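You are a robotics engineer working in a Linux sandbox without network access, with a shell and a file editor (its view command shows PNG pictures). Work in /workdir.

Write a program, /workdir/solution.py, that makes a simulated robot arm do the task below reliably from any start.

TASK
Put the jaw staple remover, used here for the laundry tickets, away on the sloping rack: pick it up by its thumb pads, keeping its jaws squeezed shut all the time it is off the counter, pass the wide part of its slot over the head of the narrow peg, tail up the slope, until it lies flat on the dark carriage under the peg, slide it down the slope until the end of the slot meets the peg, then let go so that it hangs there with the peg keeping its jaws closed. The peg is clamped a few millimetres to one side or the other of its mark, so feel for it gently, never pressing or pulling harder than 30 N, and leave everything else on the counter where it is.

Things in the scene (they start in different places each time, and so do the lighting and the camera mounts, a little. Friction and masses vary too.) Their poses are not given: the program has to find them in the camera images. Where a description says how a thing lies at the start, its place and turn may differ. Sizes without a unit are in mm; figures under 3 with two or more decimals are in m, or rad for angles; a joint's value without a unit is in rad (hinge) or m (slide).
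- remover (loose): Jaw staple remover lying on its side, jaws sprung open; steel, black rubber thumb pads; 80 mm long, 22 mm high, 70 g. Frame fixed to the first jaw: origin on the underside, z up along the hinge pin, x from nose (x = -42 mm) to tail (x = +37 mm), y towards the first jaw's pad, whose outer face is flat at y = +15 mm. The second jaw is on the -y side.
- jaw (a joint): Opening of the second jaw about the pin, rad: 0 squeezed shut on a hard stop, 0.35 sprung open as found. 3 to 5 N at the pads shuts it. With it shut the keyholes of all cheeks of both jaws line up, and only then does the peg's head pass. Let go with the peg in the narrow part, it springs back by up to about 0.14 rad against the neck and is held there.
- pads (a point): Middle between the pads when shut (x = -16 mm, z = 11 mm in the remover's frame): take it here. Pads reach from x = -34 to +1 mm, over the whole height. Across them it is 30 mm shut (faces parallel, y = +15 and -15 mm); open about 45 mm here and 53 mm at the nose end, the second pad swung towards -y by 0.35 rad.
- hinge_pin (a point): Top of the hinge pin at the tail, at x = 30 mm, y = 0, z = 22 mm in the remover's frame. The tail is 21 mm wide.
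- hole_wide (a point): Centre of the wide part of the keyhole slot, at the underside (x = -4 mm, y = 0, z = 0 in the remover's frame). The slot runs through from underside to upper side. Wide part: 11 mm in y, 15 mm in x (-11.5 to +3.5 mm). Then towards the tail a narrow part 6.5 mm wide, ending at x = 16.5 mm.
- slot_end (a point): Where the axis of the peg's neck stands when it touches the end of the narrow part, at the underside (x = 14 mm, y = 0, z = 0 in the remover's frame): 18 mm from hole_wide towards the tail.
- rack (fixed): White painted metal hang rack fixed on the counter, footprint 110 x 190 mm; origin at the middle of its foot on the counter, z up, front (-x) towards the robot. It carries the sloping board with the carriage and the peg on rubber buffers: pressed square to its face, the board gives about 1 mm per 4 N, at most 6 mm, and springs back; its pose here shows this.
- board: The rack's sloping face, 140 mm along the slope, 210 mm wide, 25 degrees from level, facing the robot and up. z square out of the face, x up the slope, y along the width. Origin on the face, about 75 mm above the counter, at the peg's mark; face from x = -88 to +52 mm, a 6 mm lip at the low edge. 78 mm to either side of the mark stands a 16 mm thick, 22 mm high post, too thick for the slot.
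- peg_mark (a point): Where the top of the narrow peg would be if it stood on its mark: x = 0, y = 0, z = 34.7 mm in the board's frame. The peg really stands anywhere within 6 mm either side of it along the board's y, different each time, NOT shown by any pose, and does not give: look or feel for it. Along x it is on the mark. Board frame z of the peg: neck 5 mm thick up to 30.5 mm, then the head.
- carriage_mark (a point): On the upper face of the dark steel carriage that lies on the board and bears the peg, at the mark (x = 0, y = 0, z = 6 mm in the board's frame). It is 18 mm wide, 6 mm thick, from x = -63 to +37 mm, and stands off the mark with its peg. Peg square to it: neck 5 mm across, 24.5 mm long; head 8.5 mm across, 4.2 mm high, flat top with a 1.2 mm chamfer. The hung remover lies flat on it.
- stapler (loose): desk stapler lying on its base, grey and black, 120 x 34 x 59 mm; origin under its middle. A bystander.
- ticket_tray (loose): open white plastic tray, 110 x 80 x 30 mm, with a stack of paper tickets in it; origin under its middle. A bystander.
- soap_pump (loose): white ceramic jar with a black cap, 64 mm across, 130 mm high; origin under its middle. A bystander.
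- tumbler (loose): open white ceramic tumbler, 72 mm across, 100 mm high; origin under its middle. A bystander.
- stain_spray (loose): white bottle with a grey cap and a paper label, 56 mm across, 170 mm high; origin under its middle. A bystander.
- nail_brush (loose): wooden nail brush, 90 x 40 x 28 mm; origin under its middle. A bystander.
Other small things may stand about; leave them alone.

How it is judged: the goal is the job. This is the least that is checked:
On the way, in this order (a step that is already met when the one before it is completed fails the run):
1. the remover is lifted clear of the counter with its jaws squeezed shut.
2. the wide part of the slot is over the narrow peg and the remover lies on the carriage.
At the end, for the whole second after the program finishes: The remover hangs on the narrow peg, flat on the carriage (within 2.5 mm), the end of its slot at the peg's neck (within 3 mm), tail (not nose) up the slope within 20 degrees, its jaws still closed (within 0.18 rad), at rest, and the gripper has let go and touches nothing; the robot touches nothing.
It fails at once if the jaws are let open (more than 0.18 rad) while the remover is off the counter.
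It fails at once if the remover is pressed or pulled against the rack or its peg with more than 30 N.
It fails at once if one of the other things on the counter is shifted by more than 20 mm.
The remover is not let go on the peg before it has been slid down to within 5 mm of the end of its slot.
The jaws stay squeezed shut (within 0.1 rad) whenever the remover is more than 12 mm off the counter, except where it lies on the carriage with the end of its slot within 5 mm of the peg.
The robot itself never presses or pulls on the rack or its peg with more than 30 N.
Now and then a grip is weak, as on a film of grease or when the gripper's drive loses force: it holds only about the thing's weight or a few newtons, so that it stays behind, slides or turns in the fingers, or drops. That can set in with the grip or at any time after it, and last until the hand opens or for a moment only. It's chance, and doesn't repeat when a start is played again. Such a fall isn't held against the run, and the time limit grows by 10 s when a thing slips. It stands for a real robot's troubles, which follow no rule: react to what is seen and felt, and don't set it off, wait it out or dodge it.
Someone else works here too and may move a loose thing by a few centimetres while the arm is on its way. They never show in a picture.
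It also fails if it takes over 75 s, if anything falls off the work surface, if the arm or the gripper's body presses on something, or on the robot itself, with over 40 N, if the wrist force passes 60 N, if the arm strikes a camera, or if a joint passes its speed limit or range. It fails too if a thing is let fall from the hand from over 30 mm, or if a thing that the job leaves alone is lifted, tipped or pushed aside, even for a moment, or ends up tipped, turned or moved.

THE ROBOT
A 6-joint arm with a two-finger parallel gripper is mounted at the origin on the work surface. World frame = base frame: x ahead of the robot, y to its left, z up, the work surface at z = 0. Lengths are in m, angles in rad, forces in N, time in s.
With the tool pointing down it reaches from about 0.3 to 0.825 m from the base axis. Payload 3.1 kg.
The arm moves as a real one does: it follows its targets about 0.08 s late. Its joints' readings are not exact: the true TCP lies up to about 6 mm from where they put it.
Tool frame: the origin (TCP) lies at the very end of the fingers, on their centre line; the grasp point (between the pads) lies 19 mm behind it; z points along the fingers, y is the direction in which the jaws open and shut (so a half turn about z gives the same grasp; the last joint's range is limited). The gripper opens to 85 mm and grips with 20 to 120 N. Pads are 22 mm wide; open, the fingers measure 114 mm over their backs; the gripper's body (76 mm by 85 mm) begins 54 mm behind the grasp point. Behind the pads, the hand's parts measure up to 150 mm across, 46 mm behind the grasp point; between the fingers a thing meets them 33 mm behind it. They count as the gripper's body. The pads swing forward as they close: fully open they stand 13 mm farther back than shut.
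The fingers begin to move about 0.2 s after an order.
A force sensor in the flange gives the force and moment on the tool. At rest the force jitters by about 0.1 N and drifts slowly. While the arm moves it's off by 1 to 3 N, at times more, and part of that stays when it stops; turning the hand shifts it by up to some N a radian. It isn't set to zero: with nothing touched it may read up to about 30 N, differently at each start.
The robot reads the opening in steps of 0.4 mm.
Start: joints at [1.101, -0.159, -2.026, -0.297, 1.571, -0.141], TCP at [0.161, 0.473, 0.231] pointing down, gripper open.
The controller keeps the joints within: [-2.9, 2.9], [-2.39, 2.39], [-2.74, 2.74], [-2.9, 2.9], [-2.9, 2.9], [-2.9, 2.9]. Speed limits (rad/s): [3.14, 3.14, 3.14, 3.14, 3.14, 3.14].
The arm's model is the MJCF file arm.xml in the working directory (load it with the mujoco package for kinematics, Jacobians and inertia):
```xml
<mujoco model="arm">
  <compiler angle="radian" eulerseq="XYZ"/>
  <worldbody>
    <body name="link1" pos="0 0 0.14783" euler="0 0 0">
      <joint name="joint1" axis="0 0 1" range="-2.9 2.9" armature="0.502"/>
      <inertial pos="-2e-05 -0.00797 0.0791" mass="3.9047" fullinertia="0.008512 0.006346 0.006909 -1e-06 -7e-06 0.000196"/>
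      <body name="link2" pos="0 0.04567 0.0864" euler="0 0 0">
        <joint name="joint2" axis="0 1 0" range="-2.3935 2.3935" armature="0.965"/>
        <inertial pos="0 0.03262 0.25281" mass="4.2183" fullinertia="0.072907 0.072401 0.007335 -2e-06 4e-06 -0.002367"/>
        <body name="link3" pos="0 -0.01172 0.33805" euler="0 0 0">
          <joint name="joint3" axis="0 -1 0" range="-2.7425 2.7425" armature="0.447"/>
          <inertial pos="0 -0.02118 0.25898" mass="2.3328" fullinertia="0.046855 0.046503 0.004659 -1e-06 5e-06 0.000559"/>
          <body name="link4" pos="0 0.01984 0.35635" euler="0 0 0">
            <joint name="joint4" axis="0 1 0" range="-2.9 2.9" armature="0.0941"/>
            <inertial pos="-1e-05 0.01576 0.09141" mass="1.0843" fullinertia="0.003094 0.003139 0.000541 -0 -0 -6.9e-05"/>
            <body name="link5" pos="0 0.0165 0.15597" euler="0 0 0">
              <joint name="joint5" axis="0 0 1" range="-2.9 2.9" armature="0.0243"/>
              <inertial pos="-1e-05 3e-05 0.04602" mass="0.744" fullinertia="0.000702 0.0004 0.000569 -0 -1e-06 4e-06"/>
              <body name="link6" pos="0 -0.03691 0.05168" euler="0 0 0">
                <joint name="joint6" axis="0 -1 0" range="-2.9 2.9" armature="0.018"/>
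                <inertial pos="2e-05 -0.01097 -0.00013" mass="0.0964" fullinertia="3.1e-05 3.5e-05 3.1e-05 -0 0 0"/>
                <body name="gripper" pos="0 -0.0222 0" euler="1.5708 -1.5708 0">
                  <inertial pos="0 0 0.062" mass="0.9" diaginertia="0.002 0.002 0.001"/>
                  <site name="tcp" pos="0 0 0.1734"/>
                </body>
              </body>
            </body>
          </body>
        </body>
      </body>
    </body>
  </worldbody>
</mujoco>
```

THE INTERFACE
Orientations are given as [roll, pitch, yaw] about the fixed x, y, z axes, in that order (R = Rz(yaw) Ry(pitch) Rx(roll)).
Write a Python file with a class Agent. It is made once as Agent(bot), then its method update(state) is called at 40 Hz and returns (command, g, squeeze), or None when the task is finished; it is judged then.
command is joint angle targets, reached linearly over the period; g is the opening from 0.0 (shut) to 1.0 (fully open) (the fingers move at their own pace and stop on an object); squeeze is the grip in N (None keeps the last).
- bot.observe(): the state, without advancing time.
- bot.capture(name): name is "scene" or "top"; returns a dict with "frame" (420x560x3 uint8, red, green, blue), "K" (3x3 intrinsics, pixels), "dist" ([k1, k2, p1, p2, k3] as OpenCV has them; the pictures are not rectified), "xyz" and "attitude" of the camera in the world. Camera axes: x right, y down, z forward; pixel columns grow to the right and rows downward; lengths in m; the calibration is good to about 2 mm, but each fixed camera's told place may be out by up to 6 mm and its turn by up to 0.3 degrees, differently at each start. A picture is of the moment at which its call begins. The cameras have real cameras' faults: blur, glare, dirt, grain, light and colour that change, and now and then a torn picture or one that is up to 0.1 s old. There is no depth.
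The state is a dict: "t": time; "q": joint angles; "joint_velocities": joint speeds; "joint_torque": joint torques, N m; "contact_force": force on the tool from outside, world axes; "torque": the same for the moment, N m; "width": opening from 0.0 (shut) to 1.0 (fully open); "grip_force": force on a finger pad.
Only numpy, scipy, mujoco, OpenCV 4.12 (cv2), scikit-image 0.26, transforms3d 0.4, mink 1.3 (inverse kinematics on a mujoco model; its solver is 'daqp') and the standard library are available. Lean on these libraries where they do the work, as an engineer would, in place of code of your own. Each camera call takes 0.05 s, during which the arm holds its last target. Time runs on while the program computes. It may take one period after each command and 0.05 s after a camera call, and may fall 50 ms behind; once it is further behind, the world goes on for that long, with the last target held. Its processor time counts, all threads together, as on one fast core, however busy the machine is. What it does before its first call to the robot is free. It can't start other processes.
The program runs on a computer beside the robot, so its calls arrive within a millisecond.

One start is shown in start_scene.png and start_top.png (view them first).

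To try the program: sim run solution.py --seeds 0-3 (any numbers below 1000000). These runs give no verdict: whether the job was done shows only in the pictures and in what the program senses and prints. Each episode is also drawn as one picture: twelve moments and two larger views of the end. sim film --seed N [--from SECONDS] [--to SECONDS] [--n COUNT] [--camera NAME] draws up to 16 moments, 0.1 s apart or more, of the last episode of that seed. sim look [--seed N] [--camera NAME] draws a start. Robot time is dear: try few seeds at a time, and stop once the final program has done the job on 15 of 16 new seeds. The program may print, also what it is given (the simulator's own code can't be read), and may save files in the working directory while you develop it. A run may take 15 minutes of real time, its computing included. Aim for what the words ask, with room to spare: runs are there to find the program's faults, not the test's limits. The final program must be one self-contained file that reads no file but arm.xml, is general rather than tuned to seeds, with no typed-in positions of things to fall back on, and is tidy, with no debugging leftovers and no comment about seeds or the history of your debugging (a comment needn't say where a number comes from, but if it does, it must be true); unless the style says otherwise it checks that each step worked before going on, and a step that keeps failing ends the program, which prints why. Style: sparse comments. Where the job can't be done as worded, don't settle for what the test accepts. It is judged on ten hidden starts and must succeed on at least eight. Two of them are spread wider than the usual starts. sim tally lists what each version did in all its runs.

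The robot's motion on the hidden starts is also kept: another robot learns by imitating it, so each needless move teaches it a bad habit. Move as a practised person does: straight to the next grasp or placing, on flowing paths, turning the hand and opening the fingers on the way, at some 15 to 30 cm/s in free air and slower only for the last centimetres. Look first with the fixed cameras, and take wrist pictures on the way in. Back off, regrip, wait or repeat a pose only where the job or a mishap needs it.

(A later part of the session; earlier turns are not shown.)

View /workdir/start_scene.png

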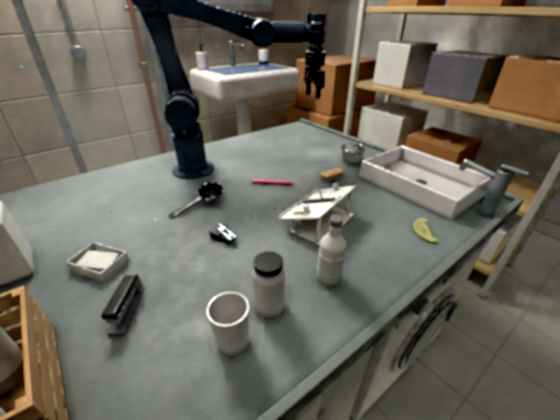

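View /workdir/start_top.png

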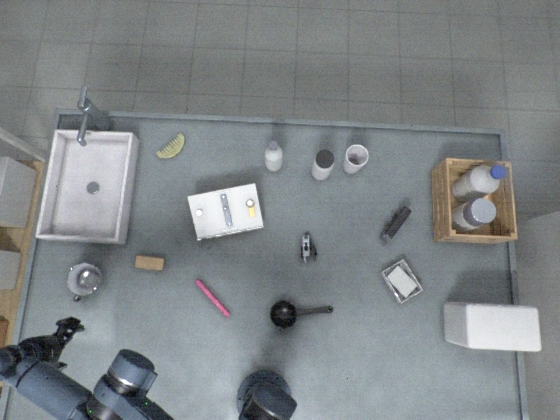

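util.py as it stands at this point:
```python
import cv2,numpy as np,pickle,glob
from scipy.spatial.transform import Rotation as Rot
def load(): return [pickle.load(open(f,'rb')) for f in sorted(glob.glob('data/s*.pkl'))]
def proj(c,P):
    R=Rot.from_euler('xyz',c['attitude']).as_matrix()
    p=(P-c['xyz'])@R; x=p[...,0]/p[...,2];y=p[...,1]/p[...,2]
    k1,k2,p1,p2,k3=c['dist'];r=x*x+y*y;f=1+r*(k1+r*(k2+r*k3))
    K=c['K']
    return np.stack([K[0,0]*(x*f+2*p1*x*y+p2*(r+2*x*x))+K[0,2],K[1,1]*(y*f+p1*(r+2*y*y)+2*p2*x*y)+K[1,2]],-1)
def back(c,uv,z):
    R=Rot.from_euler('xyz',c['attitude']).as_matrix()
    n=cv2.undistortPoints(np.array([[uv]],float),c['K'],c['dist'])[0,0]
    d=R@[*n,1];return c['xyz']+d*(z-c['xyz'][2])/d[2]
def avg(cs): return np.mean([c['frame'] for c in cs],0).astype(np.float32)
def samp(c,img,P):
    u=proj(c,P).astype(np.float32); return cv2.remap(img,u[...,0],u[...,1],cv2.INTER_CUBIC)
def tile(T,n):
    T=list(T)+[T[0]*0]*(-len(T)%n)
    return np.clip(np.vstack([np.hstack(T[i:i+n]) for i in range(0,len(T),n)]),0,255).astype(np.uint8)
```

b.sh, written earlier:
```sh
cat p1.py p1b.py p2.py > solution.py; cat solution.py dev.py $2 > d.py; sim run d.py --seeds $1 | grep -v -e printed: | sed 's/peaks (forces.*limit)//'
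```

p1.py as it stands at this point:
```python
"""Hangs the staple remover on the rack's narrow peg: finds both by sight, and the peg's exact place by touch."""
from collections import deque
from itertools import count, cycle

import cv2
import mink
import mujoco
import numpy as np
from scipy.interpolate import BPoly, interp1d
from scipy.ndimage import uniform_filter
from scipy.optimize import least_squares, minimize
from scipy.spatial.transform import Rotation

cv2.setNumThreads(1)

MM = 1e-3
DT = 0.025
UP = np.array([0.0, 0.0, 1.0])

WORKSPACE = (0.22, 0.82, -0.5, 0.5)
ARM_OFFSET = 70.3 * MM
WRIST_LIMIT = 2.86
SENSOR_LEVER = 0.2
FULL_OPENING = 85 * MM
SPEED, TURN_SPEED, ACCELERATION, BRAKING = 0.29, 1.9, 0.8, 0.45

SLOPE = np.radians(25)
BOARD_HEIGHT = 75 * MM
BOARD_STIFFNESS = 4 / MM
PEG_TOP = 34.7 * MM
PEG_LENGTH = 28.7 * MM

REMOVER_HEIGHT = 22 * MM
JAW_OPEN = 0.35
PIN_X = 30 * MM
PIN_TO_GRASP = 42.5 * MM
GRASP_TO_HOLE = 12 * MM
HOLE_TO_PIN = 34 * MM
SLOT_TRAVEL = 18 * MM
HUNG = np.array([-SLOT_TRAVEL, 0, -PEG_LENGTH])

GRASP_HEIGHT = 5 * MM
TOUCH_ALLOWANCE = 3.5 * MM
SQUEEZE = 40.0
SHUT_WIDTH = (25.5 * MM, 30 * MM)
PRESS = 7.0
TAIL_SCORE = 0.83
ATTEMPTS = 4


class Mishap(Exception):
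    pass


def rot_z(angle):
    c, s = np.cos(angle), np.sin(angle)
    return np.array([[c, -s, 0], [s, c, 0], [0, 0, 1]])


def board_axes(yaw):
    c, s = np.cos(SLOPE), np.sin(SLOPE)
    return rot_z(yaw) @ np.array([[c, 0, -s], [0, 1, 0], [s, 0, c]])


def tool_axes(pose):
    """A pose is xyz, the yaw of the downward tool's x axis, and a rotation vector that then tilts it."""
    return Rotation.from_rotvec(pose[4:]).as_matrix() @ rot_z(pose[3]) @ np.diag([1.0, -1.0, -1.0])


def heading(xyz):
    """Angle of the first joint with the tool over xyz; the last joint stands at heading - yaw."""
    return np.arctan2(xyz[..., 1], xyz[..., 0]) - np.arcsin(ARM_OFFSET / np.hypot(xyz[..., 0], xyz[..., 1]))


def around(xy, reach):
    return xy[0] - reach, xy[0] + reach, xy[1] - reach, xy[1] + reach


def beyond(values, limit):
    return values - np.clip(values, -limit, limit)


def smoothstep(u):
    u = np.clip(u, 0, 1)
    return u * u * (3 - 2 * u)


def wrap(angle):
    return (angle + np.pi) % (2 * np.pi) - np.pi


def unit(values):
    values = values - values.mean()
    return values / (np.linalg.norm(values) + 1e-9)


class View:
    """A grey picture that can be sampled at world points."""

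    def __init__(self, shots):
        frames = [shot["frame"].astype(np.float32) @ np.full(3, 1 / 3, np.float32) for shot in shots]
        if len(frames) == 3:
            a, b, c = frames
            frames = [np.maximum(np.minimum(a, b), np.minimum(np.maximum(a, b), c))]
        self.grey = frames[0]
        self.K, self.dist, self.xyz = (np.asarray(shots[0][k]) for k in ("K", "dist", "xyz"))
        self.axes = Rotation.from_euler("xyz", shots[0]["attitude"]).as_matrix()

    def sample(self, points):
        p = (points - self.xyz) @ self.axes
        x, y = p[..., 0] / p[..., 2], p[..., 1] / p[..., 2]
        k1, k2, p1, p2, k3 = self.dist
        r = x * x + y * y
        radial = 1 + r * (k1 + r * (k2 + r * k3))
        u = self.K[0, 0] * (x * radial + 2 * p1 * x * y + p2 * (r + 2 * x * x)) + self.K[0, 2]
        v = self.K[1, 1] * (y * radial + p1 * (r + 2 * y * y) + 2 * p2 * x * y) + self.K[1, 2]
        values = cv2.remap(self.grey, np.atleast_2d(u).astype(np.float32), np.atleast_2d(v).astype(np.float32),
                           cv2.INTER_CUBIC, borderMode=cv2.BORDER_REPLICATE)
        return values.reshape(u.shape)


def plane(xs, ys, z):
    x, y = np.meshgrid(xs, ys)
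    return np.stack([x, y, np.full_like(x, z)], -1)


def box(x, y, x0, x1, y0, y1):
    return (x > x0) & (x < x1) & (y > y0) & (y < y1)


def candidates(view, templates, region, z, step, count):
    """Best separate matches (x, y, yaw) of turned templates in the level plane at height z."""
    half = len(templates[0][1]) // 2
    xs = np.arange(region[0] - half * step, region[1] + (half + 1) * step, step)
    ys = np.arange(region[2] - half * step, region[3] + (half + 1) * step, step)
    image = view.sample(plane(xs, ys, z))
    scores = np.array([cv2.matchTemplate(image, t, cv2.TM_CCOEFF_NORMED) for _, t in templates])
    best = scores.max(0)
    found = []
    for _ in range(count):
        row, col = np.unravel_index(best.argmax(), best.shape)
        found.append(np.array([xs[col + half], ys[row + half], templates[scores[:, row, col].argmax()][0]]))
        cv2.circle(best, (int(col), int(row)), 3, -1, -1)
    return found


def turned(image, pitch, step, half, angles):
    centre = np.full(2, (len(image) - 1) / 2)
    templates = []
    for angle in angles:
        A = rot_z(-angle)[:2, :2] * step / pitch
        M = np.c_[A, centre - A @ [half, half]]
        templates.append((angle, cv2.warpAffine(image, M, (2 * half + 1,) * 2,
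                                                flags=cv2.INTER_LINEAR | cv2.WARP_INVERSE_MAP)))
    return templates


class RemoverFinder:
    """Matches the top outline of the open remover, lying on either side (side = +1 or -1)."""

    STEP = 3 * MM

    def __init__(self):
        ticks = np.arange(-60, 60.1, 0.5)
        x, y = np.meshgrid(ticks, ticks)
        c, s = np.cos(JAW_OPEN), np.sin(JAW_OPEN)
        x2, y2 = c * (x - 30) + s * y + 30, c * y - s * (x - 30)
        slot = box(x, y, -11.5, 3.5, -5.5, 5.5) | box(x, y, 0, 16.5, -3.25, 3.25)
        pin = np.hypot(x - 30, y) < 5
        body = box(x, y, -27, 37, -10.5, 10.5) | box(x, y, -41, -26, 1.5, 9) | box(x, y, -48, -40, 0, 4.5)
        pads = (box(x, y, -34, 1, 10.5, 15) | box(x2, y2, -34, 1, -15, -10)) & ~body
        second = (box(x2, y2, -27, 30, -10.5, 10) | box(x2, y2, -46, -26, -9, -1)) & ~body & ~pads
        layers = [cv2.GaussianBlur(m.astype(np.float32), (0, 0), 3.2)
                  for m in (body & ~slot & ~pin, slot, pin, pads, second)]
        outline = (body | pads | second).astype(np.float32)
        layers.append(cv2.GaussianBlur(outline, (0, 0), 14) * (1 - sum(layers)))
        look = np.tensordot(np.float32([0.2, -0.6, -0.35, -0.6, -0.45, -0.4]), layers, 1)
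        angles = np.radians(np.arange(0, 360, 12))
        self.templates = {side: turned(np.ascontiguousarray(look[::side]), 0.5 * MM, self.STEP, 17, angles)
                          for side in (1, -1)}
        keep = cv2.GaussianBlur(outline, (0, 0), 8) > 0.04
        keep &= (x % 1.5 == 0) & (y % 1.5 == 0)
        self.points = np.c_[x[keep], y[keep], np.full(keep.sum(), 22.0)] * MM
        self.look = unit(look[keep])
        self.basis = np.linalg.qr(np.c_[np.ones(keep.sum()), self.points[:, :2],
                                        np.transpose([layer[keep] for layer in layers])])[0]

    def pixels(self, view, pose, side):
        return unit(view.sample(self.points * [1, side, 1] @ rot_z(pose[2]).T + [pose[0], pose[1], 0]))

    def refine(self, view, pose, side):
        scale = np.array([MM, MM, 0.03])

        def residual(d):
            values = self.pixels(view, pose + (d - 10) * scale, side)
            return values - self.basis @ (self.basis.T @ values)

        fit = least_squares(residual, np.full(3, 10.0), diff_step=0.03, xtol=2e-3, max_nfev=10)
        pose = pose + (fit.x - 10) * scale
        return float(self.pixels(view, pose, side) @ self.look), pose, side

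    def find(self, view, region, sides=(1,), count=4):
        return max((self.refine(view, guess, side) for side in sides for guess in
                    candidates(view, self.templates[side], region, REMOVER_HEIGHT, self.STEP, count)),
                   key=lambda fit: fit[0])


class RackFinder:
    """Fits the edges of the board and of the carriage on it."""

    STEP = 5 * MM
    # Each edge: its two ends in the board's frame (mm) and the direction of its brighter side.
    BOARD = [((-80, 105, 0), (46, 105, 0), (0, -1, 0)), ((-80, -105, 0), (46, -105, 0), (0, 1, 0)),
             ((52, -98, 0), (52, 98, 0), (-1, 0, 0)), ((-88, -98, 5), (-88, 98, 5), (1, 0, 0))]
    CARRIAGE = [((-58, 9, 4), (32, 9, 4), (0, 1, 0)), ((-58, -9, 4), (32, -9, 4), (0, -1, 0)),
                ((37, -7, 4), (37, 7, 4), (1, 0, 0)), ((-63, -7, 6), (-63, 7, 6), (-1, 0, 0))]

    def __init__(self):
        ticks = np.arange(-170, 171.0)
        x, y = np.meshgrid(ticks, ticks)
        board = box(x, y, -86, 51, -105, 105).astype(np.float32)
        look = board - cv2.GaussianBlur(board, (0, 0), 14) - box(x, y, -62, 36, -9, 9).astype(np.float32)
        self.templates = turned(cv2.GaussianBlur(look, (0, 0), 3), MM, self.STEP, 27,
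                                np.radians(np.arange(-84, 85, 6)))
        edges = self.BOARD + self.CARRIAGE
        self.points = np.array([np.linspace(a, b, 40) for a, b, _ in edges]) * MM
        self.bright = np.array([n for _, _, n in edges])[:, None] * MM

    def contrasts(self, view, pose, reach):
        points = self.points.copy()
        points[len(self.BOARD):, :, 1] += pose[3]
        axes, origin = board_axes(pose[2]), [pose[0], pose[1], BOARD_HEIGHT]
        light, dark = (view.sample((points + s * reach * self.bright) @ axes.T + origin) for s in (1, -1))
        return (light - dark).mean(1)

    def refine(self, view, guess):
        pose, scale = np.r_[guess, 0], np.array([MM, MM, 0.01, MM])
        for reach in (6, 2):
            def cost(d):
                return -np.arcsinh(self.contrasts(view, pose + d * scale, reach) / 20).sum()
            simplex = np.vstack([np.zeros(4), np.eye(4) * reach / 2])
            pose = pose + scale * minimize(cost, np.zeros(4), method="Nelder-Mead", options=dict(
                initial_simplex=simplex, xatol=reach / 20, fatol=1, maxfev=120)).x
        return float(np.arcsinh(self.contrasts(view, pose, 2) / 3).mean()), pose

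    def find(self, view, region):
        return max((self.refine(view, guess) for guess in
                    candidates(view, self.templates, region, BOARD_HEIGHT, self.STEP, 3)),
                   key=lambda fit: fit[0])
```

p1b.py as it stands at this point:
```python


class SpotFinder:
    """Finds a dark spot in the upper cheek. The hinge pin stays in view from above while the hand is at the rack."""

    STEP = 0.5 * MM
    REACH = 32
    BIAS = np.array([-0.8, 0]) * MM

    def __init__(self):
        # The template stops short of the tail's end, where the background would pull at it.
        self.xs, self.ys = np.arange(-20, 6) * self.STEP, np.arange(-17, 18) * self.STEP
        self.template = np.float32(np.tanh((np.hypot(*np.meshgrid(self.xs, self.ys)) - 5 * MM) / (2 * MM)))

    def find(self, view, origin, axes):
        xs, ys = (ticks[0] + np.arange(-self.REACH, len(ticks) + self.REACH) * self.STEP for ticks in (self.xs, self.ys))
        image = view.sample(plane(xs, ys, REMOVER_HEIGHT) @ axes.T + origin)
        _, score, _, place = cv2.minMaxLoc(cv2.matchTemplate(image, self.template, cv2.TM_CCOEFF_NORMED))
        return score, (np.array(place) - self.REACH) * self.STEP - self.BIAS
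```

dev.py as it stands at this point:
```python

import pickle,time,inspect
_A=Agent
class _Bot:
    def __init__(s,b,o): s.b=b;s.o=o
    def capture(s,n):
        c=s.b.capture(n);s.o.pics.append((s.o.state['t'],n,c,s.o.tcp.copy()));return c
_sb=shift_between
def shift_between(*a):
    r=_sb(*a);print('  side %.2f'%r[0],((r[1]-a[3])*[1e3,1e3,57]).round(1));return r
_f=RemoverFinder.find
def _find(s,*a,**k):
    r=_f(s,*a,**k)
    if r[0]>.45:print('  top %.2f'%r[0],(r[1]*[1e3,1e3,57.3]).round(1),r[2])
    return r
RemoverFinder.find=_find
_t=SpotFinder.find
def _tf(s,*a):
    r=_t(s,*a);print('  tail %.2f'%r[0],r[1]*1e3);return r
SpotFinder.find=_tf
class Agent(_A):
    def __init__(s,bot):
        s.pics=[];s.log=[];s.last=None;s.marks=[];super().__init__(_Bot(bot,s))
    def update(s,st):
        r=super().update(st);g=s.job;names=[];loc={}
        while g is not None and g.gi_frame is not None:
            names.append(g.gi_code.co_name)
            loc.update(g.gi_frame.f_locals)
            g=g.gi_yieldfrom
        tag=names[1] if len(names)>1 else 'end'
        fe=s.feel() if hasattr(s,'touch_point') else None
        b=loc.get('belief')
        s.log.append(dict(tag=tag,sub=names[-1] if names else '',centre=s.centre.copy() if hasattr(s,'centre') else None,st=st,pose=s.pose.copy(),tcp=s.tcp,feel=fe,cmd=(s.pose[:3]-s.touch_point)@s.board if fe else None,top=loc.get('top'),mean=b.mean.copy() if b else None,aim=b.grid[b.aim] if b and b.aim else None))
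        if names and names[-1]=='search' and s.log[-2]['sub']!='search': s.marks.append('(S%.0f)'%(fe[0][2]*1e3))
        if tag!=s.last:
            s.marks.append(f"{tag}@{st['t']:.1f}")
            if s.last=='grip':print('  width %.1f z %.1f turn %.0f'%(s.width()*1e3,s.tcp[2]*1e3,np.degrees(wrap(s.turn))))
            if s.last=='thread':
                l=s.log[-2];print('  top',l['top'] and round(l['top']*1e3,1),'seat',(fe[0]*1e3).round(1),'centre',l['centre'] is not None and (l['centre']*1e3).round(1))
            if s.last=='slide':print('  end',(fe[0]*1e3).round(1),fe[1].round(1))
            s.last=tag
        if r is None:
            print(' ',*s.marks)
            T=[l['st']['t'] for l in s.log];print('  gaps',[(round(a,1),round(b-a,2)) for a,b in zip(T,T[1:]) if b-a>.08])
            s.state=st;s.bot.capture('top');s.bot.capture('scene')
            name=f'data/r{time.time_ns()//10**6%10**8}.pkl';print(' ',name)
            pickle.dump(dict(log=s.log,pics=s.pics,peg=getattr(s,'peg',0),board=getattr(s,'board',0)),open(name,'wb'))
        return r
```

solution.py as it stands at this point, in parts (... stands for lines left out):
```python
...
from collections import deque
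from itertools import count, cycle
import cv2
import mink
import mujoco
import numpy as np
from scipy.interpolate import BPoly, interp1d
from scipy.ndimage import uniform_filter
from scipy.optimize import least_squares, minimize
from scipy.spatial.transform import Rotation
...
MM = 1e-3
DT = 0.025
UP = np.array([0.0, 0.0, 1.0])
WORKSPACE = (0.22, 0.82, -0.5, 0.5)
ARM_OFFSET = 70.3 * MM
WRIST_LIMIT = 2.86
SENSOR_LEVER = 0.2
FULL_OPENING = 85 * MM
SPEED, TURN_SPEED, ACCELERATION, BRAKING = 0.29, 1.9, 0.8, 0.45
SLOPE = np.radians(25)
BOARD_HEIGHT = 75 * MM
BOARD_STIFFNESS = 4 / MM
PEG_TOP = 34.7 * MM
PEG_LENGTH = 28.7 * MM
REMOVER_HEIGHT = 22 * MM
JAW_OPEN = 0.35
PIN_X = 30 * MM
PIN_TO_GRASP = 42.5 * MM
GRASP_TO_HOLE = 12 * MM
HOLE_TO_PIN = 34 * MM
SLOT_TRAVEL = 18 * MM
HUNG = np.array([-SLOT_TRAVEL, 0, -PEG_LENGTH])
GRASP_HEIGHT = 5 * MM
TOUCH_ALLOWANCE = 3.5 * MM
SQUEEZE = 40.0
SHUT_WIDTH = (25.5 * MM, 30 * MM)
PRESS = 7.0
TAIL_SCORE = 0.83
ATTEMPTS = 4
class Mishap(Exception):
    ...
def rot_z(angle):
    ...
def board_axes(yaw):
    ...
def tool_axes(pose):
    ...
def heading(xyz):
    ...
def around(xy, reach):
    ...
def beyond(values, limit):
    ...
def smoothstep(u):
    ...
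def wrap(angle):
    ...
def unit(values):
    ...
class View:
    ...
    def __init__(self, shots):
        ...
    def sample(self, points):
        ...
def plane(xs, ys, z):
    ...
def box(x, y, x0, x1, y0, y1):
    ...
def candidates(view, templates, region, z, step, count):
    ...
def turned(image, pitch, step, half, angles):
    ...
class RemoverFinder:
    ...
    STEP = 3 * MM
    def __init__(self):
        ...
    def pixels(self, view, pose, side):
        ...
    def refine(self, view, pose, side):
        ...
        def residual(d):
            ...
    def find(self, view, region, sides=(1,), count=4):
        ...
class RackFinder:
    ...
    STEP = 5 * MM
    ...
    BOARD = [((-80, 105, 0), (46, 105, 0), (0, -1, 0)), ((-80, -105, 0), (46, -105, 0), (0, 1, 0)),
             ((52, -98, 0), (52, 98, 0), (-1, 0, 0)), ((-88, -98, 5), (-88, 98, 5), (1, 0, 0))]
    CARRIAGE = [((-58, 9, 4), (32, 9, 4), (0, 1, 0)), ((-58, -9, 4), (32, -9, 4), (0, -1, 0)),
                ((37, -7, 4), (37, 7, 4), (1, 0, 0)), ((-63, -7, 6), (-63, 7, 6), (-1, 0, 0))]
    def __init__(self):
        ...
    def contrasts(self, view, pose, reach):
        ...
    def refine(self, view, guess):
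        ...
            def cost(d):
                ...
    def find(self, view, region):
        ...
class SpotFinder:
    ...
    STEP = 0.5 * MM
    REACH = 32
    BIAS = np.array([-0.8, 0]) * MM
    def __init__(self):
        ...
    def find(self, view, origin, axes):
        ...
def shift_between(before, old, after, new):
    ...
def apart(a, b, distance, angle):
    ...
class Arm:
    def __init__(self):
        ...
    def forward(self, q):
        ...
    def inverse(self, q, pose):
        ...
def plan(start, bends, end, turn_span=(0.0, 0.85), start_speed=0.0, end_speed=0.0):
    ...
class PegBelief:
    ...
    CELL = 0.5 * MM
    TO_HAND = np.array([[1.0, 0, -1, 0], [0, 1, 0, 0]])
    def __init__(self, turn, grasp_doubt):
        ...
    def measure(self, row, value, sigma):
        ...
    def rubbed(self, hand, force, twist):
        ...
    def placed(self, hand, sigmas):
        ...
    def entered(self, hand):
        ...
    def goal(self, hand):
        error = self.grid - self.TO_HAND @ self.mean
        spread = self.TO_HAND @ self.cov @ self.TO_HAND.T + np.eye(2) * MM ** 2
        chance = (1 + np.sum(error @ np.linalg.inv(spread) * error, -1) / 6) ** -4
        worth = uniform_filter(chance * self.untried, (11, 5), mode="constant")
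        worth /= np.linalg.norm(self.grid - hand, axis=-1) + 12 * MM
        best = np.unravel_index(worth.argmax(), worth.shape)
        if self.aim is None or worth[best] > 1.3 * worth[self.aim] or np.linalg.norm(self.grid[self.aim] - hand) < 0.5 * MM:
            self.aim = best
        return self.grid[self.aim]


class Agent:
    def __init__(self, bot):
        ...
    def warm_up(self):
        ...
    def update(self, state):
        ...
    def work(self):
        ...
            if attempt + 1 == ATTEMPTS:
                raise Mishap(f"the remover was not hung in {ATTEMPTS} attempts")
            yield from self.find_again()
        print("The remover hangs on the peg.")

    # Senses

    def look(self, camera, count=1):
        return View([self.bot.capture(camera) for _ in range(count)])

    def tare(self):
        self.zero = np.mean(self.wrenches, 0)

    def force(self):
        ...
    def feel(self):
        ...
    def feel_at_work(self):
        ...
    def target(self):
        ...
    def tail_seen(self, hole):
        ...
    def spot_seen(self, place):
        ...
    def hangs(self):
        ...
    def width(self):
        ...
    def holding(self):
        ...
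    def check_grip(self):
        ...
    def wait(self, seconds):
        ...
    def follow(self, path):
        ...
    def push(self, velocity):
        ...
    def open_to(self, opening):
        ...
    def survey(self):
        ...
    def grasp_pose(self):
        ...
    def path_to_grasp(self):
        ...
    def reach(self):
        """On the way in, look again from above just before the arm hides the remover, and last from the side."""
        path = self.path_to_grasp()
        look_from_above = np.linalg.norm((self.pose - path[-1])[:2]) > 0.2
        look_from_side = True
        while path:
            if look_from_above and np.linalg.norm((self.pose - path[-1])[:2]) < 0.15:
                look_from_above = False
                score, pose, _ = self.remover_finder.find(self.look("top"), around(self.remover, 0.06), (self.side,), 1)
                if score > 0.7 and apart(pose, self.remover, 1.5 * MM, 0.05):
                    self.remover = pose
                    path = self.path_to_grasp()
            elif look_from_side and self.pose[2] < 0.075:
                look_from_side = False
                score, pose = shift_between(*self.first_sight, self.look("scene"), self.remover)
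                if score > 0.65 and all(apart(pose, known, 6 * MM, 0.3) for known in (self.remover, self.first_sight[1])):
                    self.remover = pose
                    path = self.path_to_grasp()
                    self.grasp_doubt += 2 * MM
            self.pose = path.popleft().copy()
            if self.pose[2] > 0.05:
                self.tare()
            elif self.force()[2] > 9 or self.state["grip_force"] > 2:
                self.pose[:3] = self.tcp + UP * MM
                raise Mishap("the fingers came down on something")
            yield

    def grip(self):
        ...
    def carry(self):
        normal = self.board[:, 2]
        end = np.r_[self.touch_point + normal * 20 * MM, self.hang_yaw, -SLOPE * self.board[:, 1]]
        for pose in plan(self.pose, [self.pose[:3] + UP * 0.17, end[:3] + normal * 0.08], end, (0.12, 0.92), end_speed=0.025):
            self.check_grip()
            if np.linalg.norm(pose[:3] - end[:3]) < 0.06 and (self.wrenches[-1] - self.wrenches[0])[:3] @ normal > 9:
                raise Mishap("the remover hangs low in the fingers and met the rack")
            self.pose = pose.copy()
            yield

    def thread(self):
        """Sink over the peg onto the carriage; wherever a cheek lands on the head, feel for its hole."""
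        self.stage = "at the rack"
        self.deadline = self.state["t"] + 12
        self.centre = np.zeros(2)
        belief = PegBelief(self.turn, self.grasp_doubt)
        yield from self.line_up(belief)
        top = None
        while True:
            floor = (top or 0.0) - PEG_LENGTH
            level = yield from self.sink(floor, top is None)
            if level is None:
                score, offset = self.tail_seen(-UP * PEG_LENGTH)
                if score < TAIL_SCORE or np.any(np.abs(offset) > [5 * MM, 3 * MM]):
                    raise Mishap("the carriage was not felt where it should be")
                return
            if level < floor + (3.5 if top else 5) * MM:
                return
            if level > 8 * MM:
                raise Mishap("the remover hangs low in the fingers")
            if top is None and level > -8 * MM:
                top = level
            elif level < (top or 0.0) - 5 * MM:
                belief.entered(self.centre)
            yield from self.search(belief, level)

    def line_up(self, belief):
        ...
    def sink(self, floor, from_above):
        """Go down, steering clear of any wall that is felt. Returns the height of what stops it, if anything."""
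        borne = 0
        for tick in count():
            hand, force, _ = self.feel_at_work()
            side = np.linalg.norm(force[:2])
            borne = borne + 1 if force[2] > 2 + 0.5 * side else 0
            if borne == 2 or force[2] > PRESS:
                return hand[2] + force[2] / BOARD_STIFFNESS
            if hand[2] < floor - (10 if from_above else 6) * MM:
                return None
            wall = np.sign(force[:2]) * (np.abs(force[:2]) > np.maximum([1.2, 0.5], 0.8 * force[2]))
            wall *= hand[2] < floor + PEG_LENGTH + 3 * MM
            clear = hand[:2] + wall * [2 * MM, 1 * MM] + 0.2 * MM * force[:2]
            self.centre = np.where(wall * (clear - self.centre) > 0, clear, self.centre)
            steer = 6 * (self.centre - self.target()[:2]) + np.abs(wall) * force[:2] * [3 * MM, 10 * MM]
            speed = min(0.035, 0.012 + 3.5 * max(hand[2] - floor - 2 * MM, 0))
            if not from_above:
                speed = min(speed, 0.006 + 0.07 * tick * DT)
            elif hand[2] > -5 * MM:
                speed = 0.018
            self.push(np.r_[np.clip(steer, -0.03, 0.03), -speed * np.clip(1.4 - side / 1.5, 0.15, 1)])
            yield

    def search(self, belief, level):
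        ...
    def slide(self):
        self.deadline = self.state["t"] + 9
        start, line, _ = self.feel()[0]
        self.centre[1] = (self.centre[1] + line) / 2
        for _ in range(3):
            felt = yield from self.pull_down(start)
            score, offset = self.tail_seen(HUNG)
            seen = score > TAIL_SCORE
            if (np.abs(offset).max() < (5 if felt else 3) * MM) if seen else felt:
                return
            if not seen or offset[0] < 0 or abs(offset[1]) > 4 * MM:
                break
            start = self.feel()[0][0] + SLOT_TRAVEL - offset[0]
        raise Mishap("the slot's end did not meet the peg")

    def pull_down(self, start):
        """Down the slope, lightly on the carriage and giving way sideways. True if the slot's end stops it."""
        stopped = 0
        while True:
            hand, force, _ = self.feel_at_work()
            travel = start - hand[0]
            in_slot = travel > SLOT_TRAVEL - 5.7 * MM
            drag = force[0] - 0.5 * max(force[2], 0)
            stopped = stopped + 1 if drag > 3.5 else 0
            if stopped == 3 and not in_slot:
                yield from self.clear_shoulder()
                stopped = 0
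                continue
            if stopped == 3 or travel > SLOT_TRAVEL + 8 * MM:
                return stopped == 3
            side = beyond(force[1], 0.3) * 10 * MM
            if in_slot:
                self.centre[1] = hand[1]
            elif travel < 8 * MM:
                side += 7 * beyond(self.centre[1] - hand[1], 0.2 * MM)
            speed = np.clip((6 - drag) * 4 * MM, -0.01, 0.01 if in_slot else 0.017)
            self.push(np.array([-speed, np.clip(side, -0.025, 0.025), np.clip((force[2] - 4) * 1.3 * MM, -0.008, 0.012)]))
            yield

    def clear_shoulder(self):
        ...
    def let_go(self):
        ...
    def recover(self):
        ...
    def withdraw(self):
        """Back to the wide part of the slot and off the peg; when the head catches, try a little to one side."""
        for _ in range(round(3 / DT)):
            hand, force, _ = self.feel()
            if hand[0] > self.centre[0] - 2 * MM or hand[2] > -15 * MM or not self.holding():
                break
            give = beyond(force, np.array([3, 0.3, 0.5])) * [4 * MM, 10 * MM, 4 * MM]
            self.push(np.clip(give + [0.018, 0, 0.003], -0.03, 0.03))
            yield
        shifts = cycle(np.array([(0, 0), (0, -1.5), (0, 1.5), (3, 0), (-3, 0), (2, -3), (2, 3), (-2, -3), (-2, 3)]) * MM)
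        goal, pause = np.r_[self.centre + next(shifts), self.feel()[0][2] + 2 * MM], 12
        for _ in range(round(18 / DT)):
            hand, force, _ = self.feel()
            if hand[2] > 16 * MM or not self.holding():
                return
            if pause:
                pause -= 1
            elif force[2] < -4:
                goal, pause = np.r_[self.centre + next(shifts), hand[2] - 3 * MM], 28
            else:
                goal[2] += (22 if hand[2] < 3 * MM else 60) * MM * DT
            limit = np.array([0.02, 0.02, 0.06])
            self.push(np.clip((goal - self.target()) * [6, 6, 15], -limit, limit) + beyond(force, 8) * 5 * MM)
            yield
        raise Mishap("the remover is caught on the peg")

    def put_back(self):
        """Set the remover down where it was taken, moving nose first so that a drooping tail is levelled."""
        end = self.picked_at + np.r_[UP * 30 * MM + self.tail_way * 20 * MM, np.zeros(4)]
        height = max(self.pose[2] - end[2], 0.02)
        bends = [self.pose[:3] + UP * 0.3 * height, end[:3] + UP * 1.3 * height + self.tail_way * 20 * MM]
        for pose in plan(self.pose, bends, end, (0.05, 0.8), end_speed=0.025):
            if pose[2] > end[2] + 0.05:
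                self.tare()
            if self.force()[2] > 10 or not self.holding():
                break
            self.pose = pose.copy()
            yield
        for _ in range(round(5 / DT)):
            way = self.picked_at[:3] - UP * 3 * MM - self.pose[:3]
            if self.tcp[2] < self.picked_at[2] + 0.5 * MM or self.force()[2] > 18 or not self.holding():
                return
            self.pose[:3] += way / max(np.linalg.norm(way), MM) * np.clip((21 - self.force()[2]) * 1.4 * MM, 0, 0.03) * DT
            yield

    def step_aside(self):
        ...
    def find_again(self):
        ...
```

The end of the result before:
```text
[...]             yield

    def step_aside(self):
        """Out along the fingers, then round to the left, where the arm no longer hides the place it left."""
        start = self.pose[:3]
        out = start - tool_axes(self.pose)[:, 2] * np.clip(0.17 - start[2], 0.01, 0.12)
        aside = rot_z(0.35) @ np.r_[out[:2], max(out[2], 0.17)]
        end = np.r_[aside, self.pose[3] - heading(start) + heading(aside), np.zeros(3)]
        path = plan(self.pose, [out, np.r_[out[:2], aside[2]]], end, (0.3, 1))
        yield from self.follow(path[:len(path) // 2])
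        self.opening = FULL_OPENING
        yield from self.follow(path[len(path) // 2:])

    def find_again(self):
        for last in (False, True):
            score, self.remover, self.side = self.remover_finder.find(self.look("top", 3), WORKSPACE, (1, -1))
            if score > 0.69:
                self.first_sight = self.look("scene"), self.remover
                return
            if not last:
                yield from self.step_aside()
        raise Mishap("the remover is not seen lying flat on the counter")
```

```bash
cd /workdir; python - <<'E'
from util import *
from solution import *
d=pickle.load(open('data/r24539706.pkl','rb'));P=d['pics']
v=View([p[2] for p in P[:3]]);kf=RackFinder()
for g in candidates(v,kf.templates,WORKSPACE,.075,.005,6):
    s,p=kf.refine(v,g);print(g.round(3),round(s,2),p.round(4),kf.contrasts(v,p,2).round(1))
print(RemoverFinder().find(v,WORKSPACE))
cv2.imwrite('z.png',np.hstack([cv2.resize(P[0][2]['frame'][100:330,130:430,::-1],None,fx=3.652,fy=3.652,interpolation=cv2.INTER_CUBIC)[:840],cv2.resize(P[-1][2]['frame'][:,130:480,::-1],None,fx=2,fy=2)]))
E
```

View /workdir/z.png

```text
Traceback (most recent call last):
  File "<stdin>", line 3, in <module>
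ModuleNotFoundError: No module named 'program'
```

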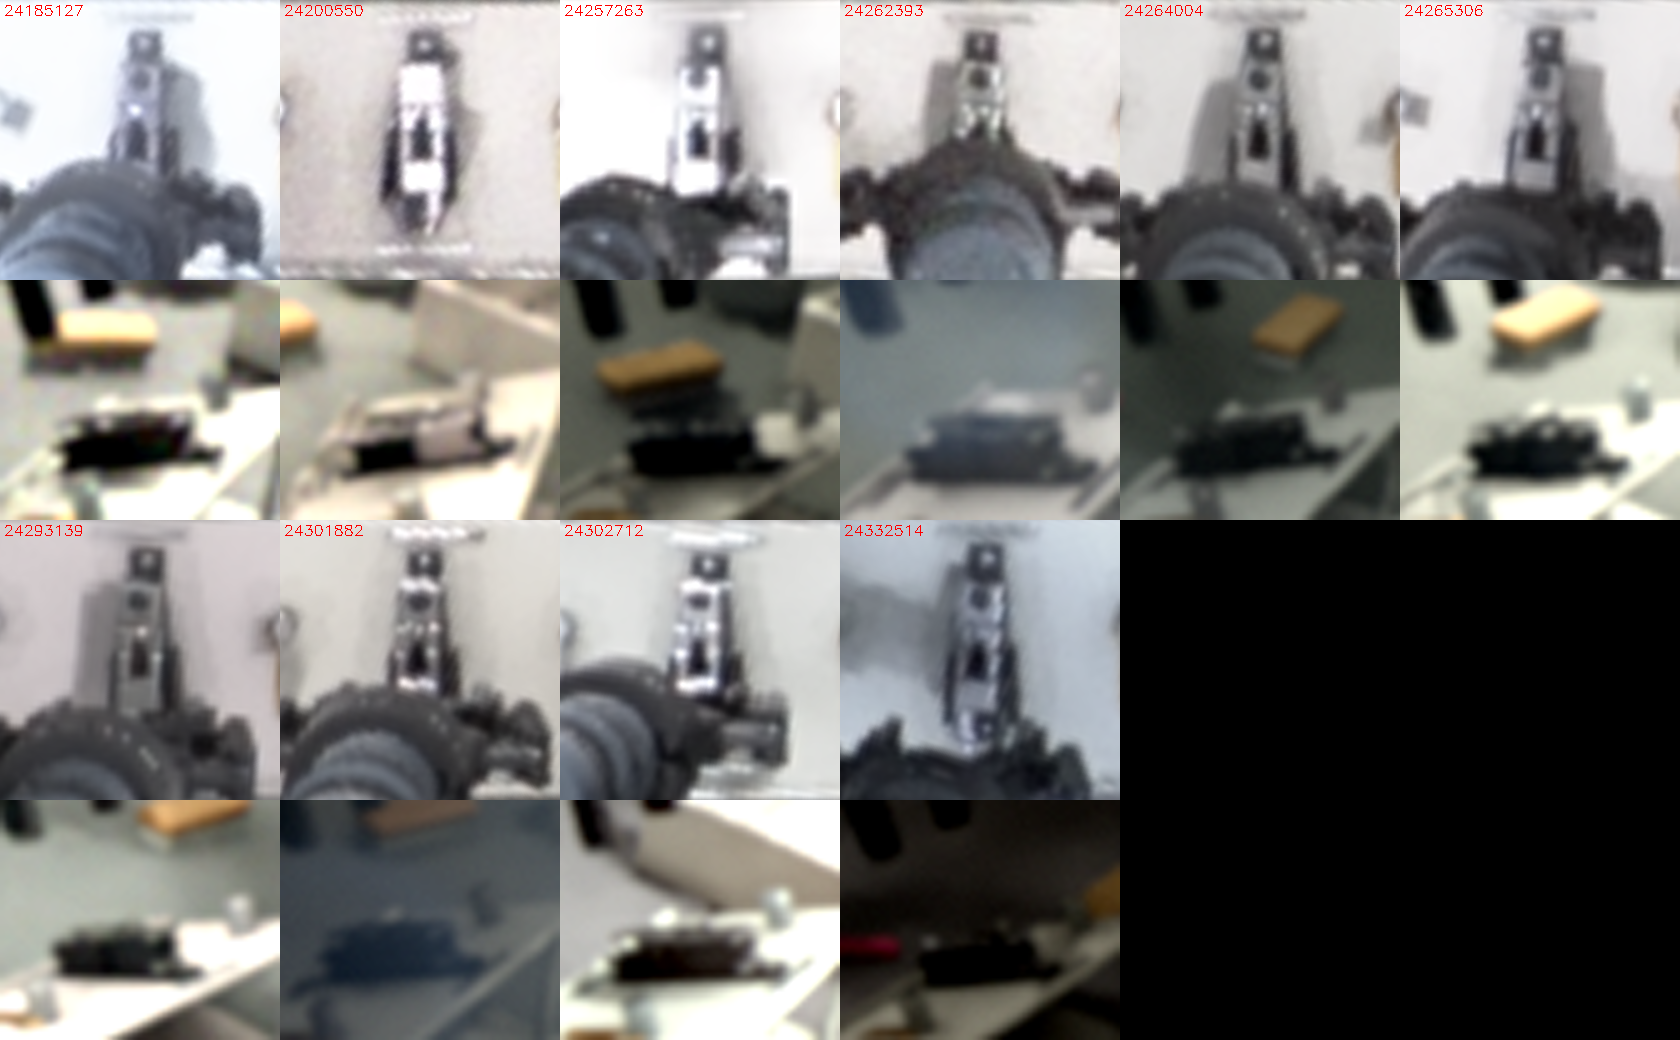

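```bash
cd /workdir; cat > t5.py <<'E'
from util import *
import sys,solution;sys.modules['program']=solution
from solution import *
d=pickle.load(open('data/r24539706.pkl','rb'));P=d['pics']
pickle.dump(dict(top=[p[2] for p in P[:4]]),open('data/s026.pkl','wb'))
v=View([p[2] for p in P[:3]]);kf=RackFinder()
for g in candidates(v,kf.templates,WORKSPACE,.075,.005,6):
    s,p=kf.refine(v,g);print(g.round(3),round(s,2),p.round(4),kf.contrasts(v,p,2).round(1))
print(RemoverFinder().find(v,WORKSPACE))
cv2.imwrite('z.png',np.hstack([cv2.resize(P[0][2]['frame'][100:330,130:430,::-1],None,fx=3.66,fy=3.66,interpolation=cv2.INTER_CUBIC)[:840],cv2.resize(P[-1][2]['frame'][:,130:480,::-1],None,fx=2,fy=2)]))
E
python t5.py; mv data/r24539706.pkl data/x26.pkl
```

View /workdir/z.png

```text
[ 0.505 -0.165 -0.314] 1.13 [ 0.5084 -0.1575 -0.3042 -0.0094] [ 1.3  0.4  0.4  0.4  5.4 28.3  6.3 17.4]
[ 0.49  -0.16  -0.314] 1.06 [ 0.5021 -0.1792 -0.2853  0.0139] [-0.2  0.3  0.5  0.5  4.5 28.7  6.5 17. ]
[ 0.505 -0.145  0.314] 0.93 [ 0.5179 -0.1466  0.2617  0.0034] [-0.1  0.3 -0.5  0.  16.9  8.9  0.5 33.4]
[ 0.775 -0.15   0.   ] 1.12 [ 0.7782 -0.144   0.0025 -0.0144] [ 1.5  5.3  9.7  2.4  1.2  2.8 -2.3 84.8]
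[ 0.475 -0.155 -0.524] 0.91 [ 0.4786 -0.1546 -0.4994 -0.003 ] [ 0.8 -0.6 -1.1  0.9 29.2 19.  10.2 -0.5]
[ 0.605 -0.375 -0.733] 0.95 [ 0.6058 -0.366  -0.7532 -0.0037] [ 1.1  1.4 -0.1 -3.4 12.   7.3 22.2  5.4]
(0.9341373443603516, array([ 0.50556739, -0.15415448,  5.62344337]), 1)
```

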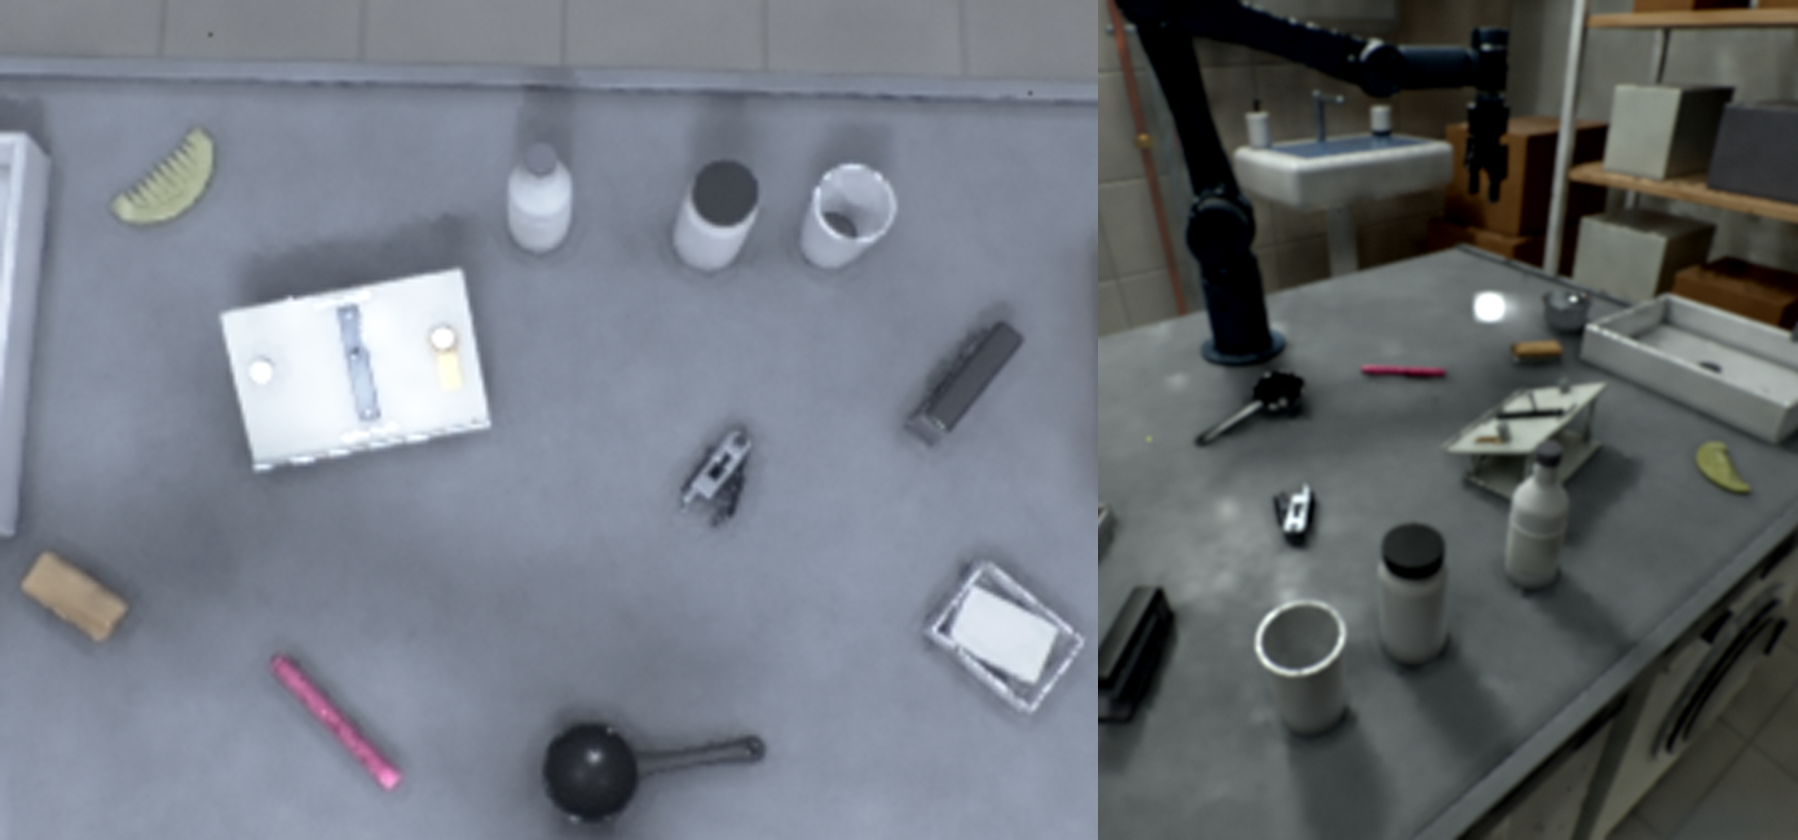

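```bash
cd /workdir; cat > t6.py <<'E'
from util import *
import sys,solution;sys.modules['program']=solution
from solution import *
V=[View(d['top'][:3]) for d in load()]+[View([p[2] for p in pickle.load(open(f,'rb'))['pics'][:3]]) for f in sorted(glob.glob('data/r*.pkl'))[-7:]]
kf=RackFinder();rf=RemoverFinder()
ticks=np.arange(-170,171.);x,y=np.meshgrid(ticks,ticks);board=box(x,y,-86,51,-105,105).astype(np.float32);car=box(x,y,-62,36,-9,9).astype(np.float32)
def margin(v,T,z,step,truth):
    half=len(T[0][1])//2;r=WORKSPACE
    xs=np.arange(r[0]-half*step,r[1]+(half+1)*step,step);ys=np.arange(r[2]-half*step,r[3]+(half+1)*step,step)
    im=v.sample(plane(xs,ys,z));b=np.max([cv2.matchTemplate(im,t,cv2.TM_CCOEFF_NORMED) for _,t in T],0)
    X,Y=np.meshgrid(xs[half:-half],ys[half:-half]);d=np.hypot(X-truth[0],Y-truth[1])
    return b[d<.008].max(),b[d>.02].max()
K=[kf.find(v,(.45,.72,0,.35))[1] for v in V]
for sg,w,c in((14,1,1),(14,1,.5),(30,1,.7),(30,.5,.7),(30,.5,1),(30,0,.8)):
    look=board-w*cv2.GaussianBlur(board,(0,0),sg)-c*car
    T=turned(cv2.GaussianBlur(look,(0,0),3),MM,.005,27,np.radians(np.arange(-84,85,6)))
    m=np.array([margin(v,T,.075,.005,k) for v,k in zip(V,K)]);print(sg,w,c,np.sort(m[:,0]-m[:,1])[:5].round(2),m[:,0].min().round(2),m[:,1].max().round(2))
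R=[rf.find(v,WORKSPACE) for v in V]
m=np.array([margin(v,rf.templates[1],.022,.003,r[1]) for v,r in zip(V,R)]);print(np.sort(m[:,0]-m[:,1])[:8].round(2),np.sort([r[0] for r in R])[:5])
E
OMP_NUM_THREADS=1 python t6.py
```

```text
14 1 1 [-0.09 -0.02 -0.01 -0.01 -0.01] 0.34 0.48
14 1 0.5 [0.12 0.14 0.15 0.16 0.16] 0.44 0.43
30 1 0.7 [0.16 0.17 0.17 0.18 0.2 ] 0.54 0.51
30 0.5 0.7 [0.   0.03 0.03 0.07 0.14] 0.46 0.73
30 0.5 1 [0.07 0.08 0.09 0.12 0.14] 0.5 0.69
30 0 0.8 [-0.11 -0.06 -0.06 -0.03  0.06] 0.39 0.78
[0.07 0.09 0.1  0.13 0.14 0.15 0.15 0.15] [0.77389044 0.79106009 0.81431597 0.81451142 0.81571949]
```

```bash
cd /workdir; python - <<'E'
def rep(a,b):
    global s
    assert a in s,a
    s=s.replace(a,b)
s=open('p1.py').read()
rep("look = board - cv2.GaussianBlur(board, (0, 0), 14) - box(x, y, -62, 36, -9, 9).astype(np.float32)","look = board - cv2.GaussianBlur(board, (0, 0), 30) - np.float32(0.7) * box(x, y, -62, 36, -9, 9)")
rep("BOARD_HEIGHT, self.STEP, 3)","BOARD_HEIGHT, self.STEP, 4)")
rep("int(row)), 3, -1, -1)","int(row)), 5, -1, -1)")
rep("TOUCH_ALLOWANCE = 3.5 * MM","TOUCH_ALLOWANCE = 1 * MM")
rep("region, z, step, count):","region, z, step, number):");rep("for _ in range(count):","for _ in range(number):")
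rep("sides=(1,), count=4","sides=(1,), tries=4");rep("self.STEP, count))","self.STEP, tries))")
open('p1.py','w').write(s)
s=open('p1b.py').read()
rep("        xs, ys = (ticks[0] + np.arange(-self.REACH, len(ticks) + self.REACH) * self.STEP for ticks in (self.xs, self.ys))","        xs, ys = (ticks[0] + np.arange(-self.REACH, len(ticks) + self.REACH) * self.STEP\n                  for ticks in (self.xs, self.ys))")
open('p1b.py','w').write(s)
s=open('p2.py').read()
rep("camera, count=1):","camera, shots=1):");rep("for _ in range(count)])","for _ in range(shots)])")
rep("normal * 20 * MM, self.hang","normal * 22 * MM, self.hang")
rep("floor + (3.5 if top else 5) * MM","floor + 5 * MM")
rep("level > -8 * MM","level > -3.5 * MM")
rep("(10 if from_above else 6) * MM","(8 if from_above else 6) * MM")
rep("        if self.aim is None or worth[best] > 1.3 * worth[self.aim] or np.linalg.norm(self.grid[self.aim] - hand) < 0.5 * MM:","        if (self.aim is None or worth[best] > 1.3 * worth[self.aim]\n                or np.linalg.norm(self.grid[self.aim] - hand) < 0.5 * MM):")
rep("                if score > 0.65 and all(apart(pose, known, 6 * MM, 0.3) for known in (self.remover, self.first_sight[1])):","                moved = all(apart(pose, known, 6 * MM, 0.3) for known in (self.remover, self.first_sight[1]))\n                if score > 0.65 and moved:")
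rep("        for pose in plan(self.pose, [self.pose[:3] + UP * 0.17, end[:3] + normal * 0.08], end, (0.12, 0.92), end_speed=0.025):","        bends = [self.pose[:3] + UP * 0.17, end[:3] + normal * 0.08]\n        for pose in plan(self.pose, bends, end, (0.12, 0.92), end_speed=0.025):")
rep("            self.push(np.array([-speed, np.clip(side, -0.025, 0.025), np.clip((force[2] - 4) * 1.3 * MM, -0.008, 0.012)]))","            rise = np.clip((force[2] - 4) * 1.3 * MM, -0.008, 0.012)\n            self.push(np.array([-speed, np.clip(side, -0.025, 0.025), rise]))")
rep("        shifts = cycle(np.array([(0, 0), (0, -1.5), (0, 1.5), (3, 0), (-3, 0), (2, -3), (2, 3), (-2, -3), (-2, 3)]) * MM)","        shifts = cycle(MM * np.array([(0, 0), (0, -1.5), (0, 1.5), (3, 0), (-3, 0),\n                                      (2, -3), (2, 3), (-2, -3), (-2, 3)]))")
rep("            self.pose[:3] += way / max(np.linalg.norm(way), MM) * np.clip((21 - self.force()[2]) * 1.4 * MM, 0, 0.03) * DT","            speed = np.clip((21 - self.force()[2]) * 1.4 * MM, 0, 0.03)\n            self.pose[:3] += way / max(np.linalg.norm(way), MM) * speed * DT")
rep('''            if (np.abs(offset).max() < (5 if felt else 3) * MM) if seen else felt:
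                return
''','''            at_end = np.abs(offset).max() < (5 if felt else 3) * MM if seen else felt
            if at_end:
                return
''')
rep('''        self.deadline = self.state["t"] + 9
''','''        """Slide until the slot's end is felt and, where the pin shows, seen to be at the peg."""
        self.deadline = self.state["t"] + 9
''')
open('p2.py','w').write(s)
E
sed -i "s/top=loc.get('top')/top=loc.get('top') if tag=='thread' else None/" dev.py
awk 'length>120{print FILENAME": "FNR}' p1.py p1b.py p2.py
cat > pk.py <<'E'
from util import *
import sys
for f in sorted(glob.glob('data/r*.pkl'))[-int(sys.argv[1]):]:
    L=pickle.load(open(f,'rb'))['log'];o={}
    z=[l['st']['contact_force'] for l in L if l['tag']=='reach'][-6]
    o['grip']=max(np.linalg.norm(l['st']['contact_force']-z) for l in L if l['tag']=='grip')
    for l in L:
        if l['tag'] in('thread','slide','let_go') and l['sub']!='line_up': o[l['tag']]=max(o.get(l['tag'],0),np.linalg.norm(l['feel'][1]))
    print(f,{k:round(float(v),1) for k,v in o.items()})
E
python pk.py 7; sh b.sh 26,30-32 | grep -v -e drawn -e gaps -e "  top 0"
```

```text
data/r24515297.pkl {'grip': 24.7, 'thread': 3.3, 'slide': 8.8, 'let_go': 9.9}
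data/r24515462.pkl {'grip': 22.8, 'thread': 3.5, 'slide': 8.0, 'let_go': 9.5}
data/r24515511.pkl {'grip': 25.6, 'thread': 4.1, 'slide': 8.0, 'let_go': 8.6}
data/r24516214.pkl {'grip': 18.4, 'thread': 7.8, 'slide': 7.9, 'let_go': 10.4}
data/r24553550.pkl {'grip': 22.5, 'thread': 3.9, 'slide': 8.0, 'let_go': 9.8}
data/r24553997.pkl {'grip': 18.8, 'thread': 4.1, 'slide': 9.0, 'let_go': 10.3}
data/r24555480.pkl {'grip': 20.2, 'thread': 2.4, 'slide': 8.6, 'let_go': 9.7}
seed 26: ran (13.12 s, 0.07 s of it while the program computed)
  : {'wrist_N': 9.46, 'joint_speed': 0.33}
      side 0.92 [0. 0. 0.]
      width 26.6 z 6.4 turn 40
      tail 0.96 [3.8 2. ]
      top None seat [ -3.5  -1.1 -32.3] centre [-3.8 -1.1]
      tail 0.90 [0.3 0. ]
      end [-22.2  -1.5 -32.2] [ 8.5 -0.2  3.7]
      tail 0.91 [0.3 0. ]
    The remover hangs on the peg.
      reach@0.0 grip@3.8 carry@4.5 thread@6.4 slide@9.1 let_go@10.5 end@11.7
      data/r24719393.pkl
seed 30: ran (14.74 s, 0.17 s of it while the program computed)
  : {'wrist_N': 15.42, 'joint_speed': 0.49}
      side 0.99 [-0.  0.  0.]
      width 27.0 z 7.8 turn -115
      tail 0.98 [-4.2 -0.5]
      top None seat [  4.6   0.3 -32.6] centre [4.2 0.5]
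      tail 0.97 [ 0.3 -1. ]
      end [-14.4   0.2 -32.5] [8.  0.7 3.2]
      tail 0.96 [0.3 1. ]
    The remover hangs on the peg.
      reach@0.0 grip@4.5 carry@5.2 thread@8.0 slide@10.7 let_go@12.1 end@13.3
      data/r24726150.pkl
seed 31: ran (12.99 s, 0.24 s of it while the program computed)
  : {'wrist_N': 15.33, 'joint_speed': 0.28}; upsets: ['remover was moved 18 mm at 2.9 s']
      side 0.97 [ 2.5 17.5  0. ]
      width 27.4 z 6.8 turn 31
      tail 0.91 [ 1.3 -1. ]
      top None seat [ -1.1   0.8 -26.7] centre [-1.3  1. ]
      tail 0.96 [ 0.3 -1. ]
      end [-18.9   0.7 -26.3] [ 8.5 -0.6  3.6]
      tail 0.93 [0.3 0.5]
    The remover hangs on the peg.
      reach@0.0 grip@4.1 carry@4.8 thread@6.8 slide@9.1 let_go@10.4 end@11.5
      data/r24722722.pkl
seed 32: ran (13.05 s, 0.17 s of it while the program computed)
  : {'wrist_N': 20.39, 'joint_speed': 0.36}
      side 0.99 [0. 0. 0.]
      width 27.4 z 6.4 turn 51
      tail 0.97 [9.3 5. ]
      top None seat [ -9.1  -7.6 -28.6] centre [-9.3 -6.8]
      tail 0.96 [-0.2 -1. ]
      end [-27.3  -6.4 -28.7] [ 8.4 -0.3  4.2]
      tail 0.96 [ 0.3 -0.5]
    The remover hangs on the peg.
      reach@0.0 grip@3.6 carry@4.3 thread@6.3 slide@9.0 let_go@10.4 end@11.6
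      data/r24724318.pkl
4 run
```

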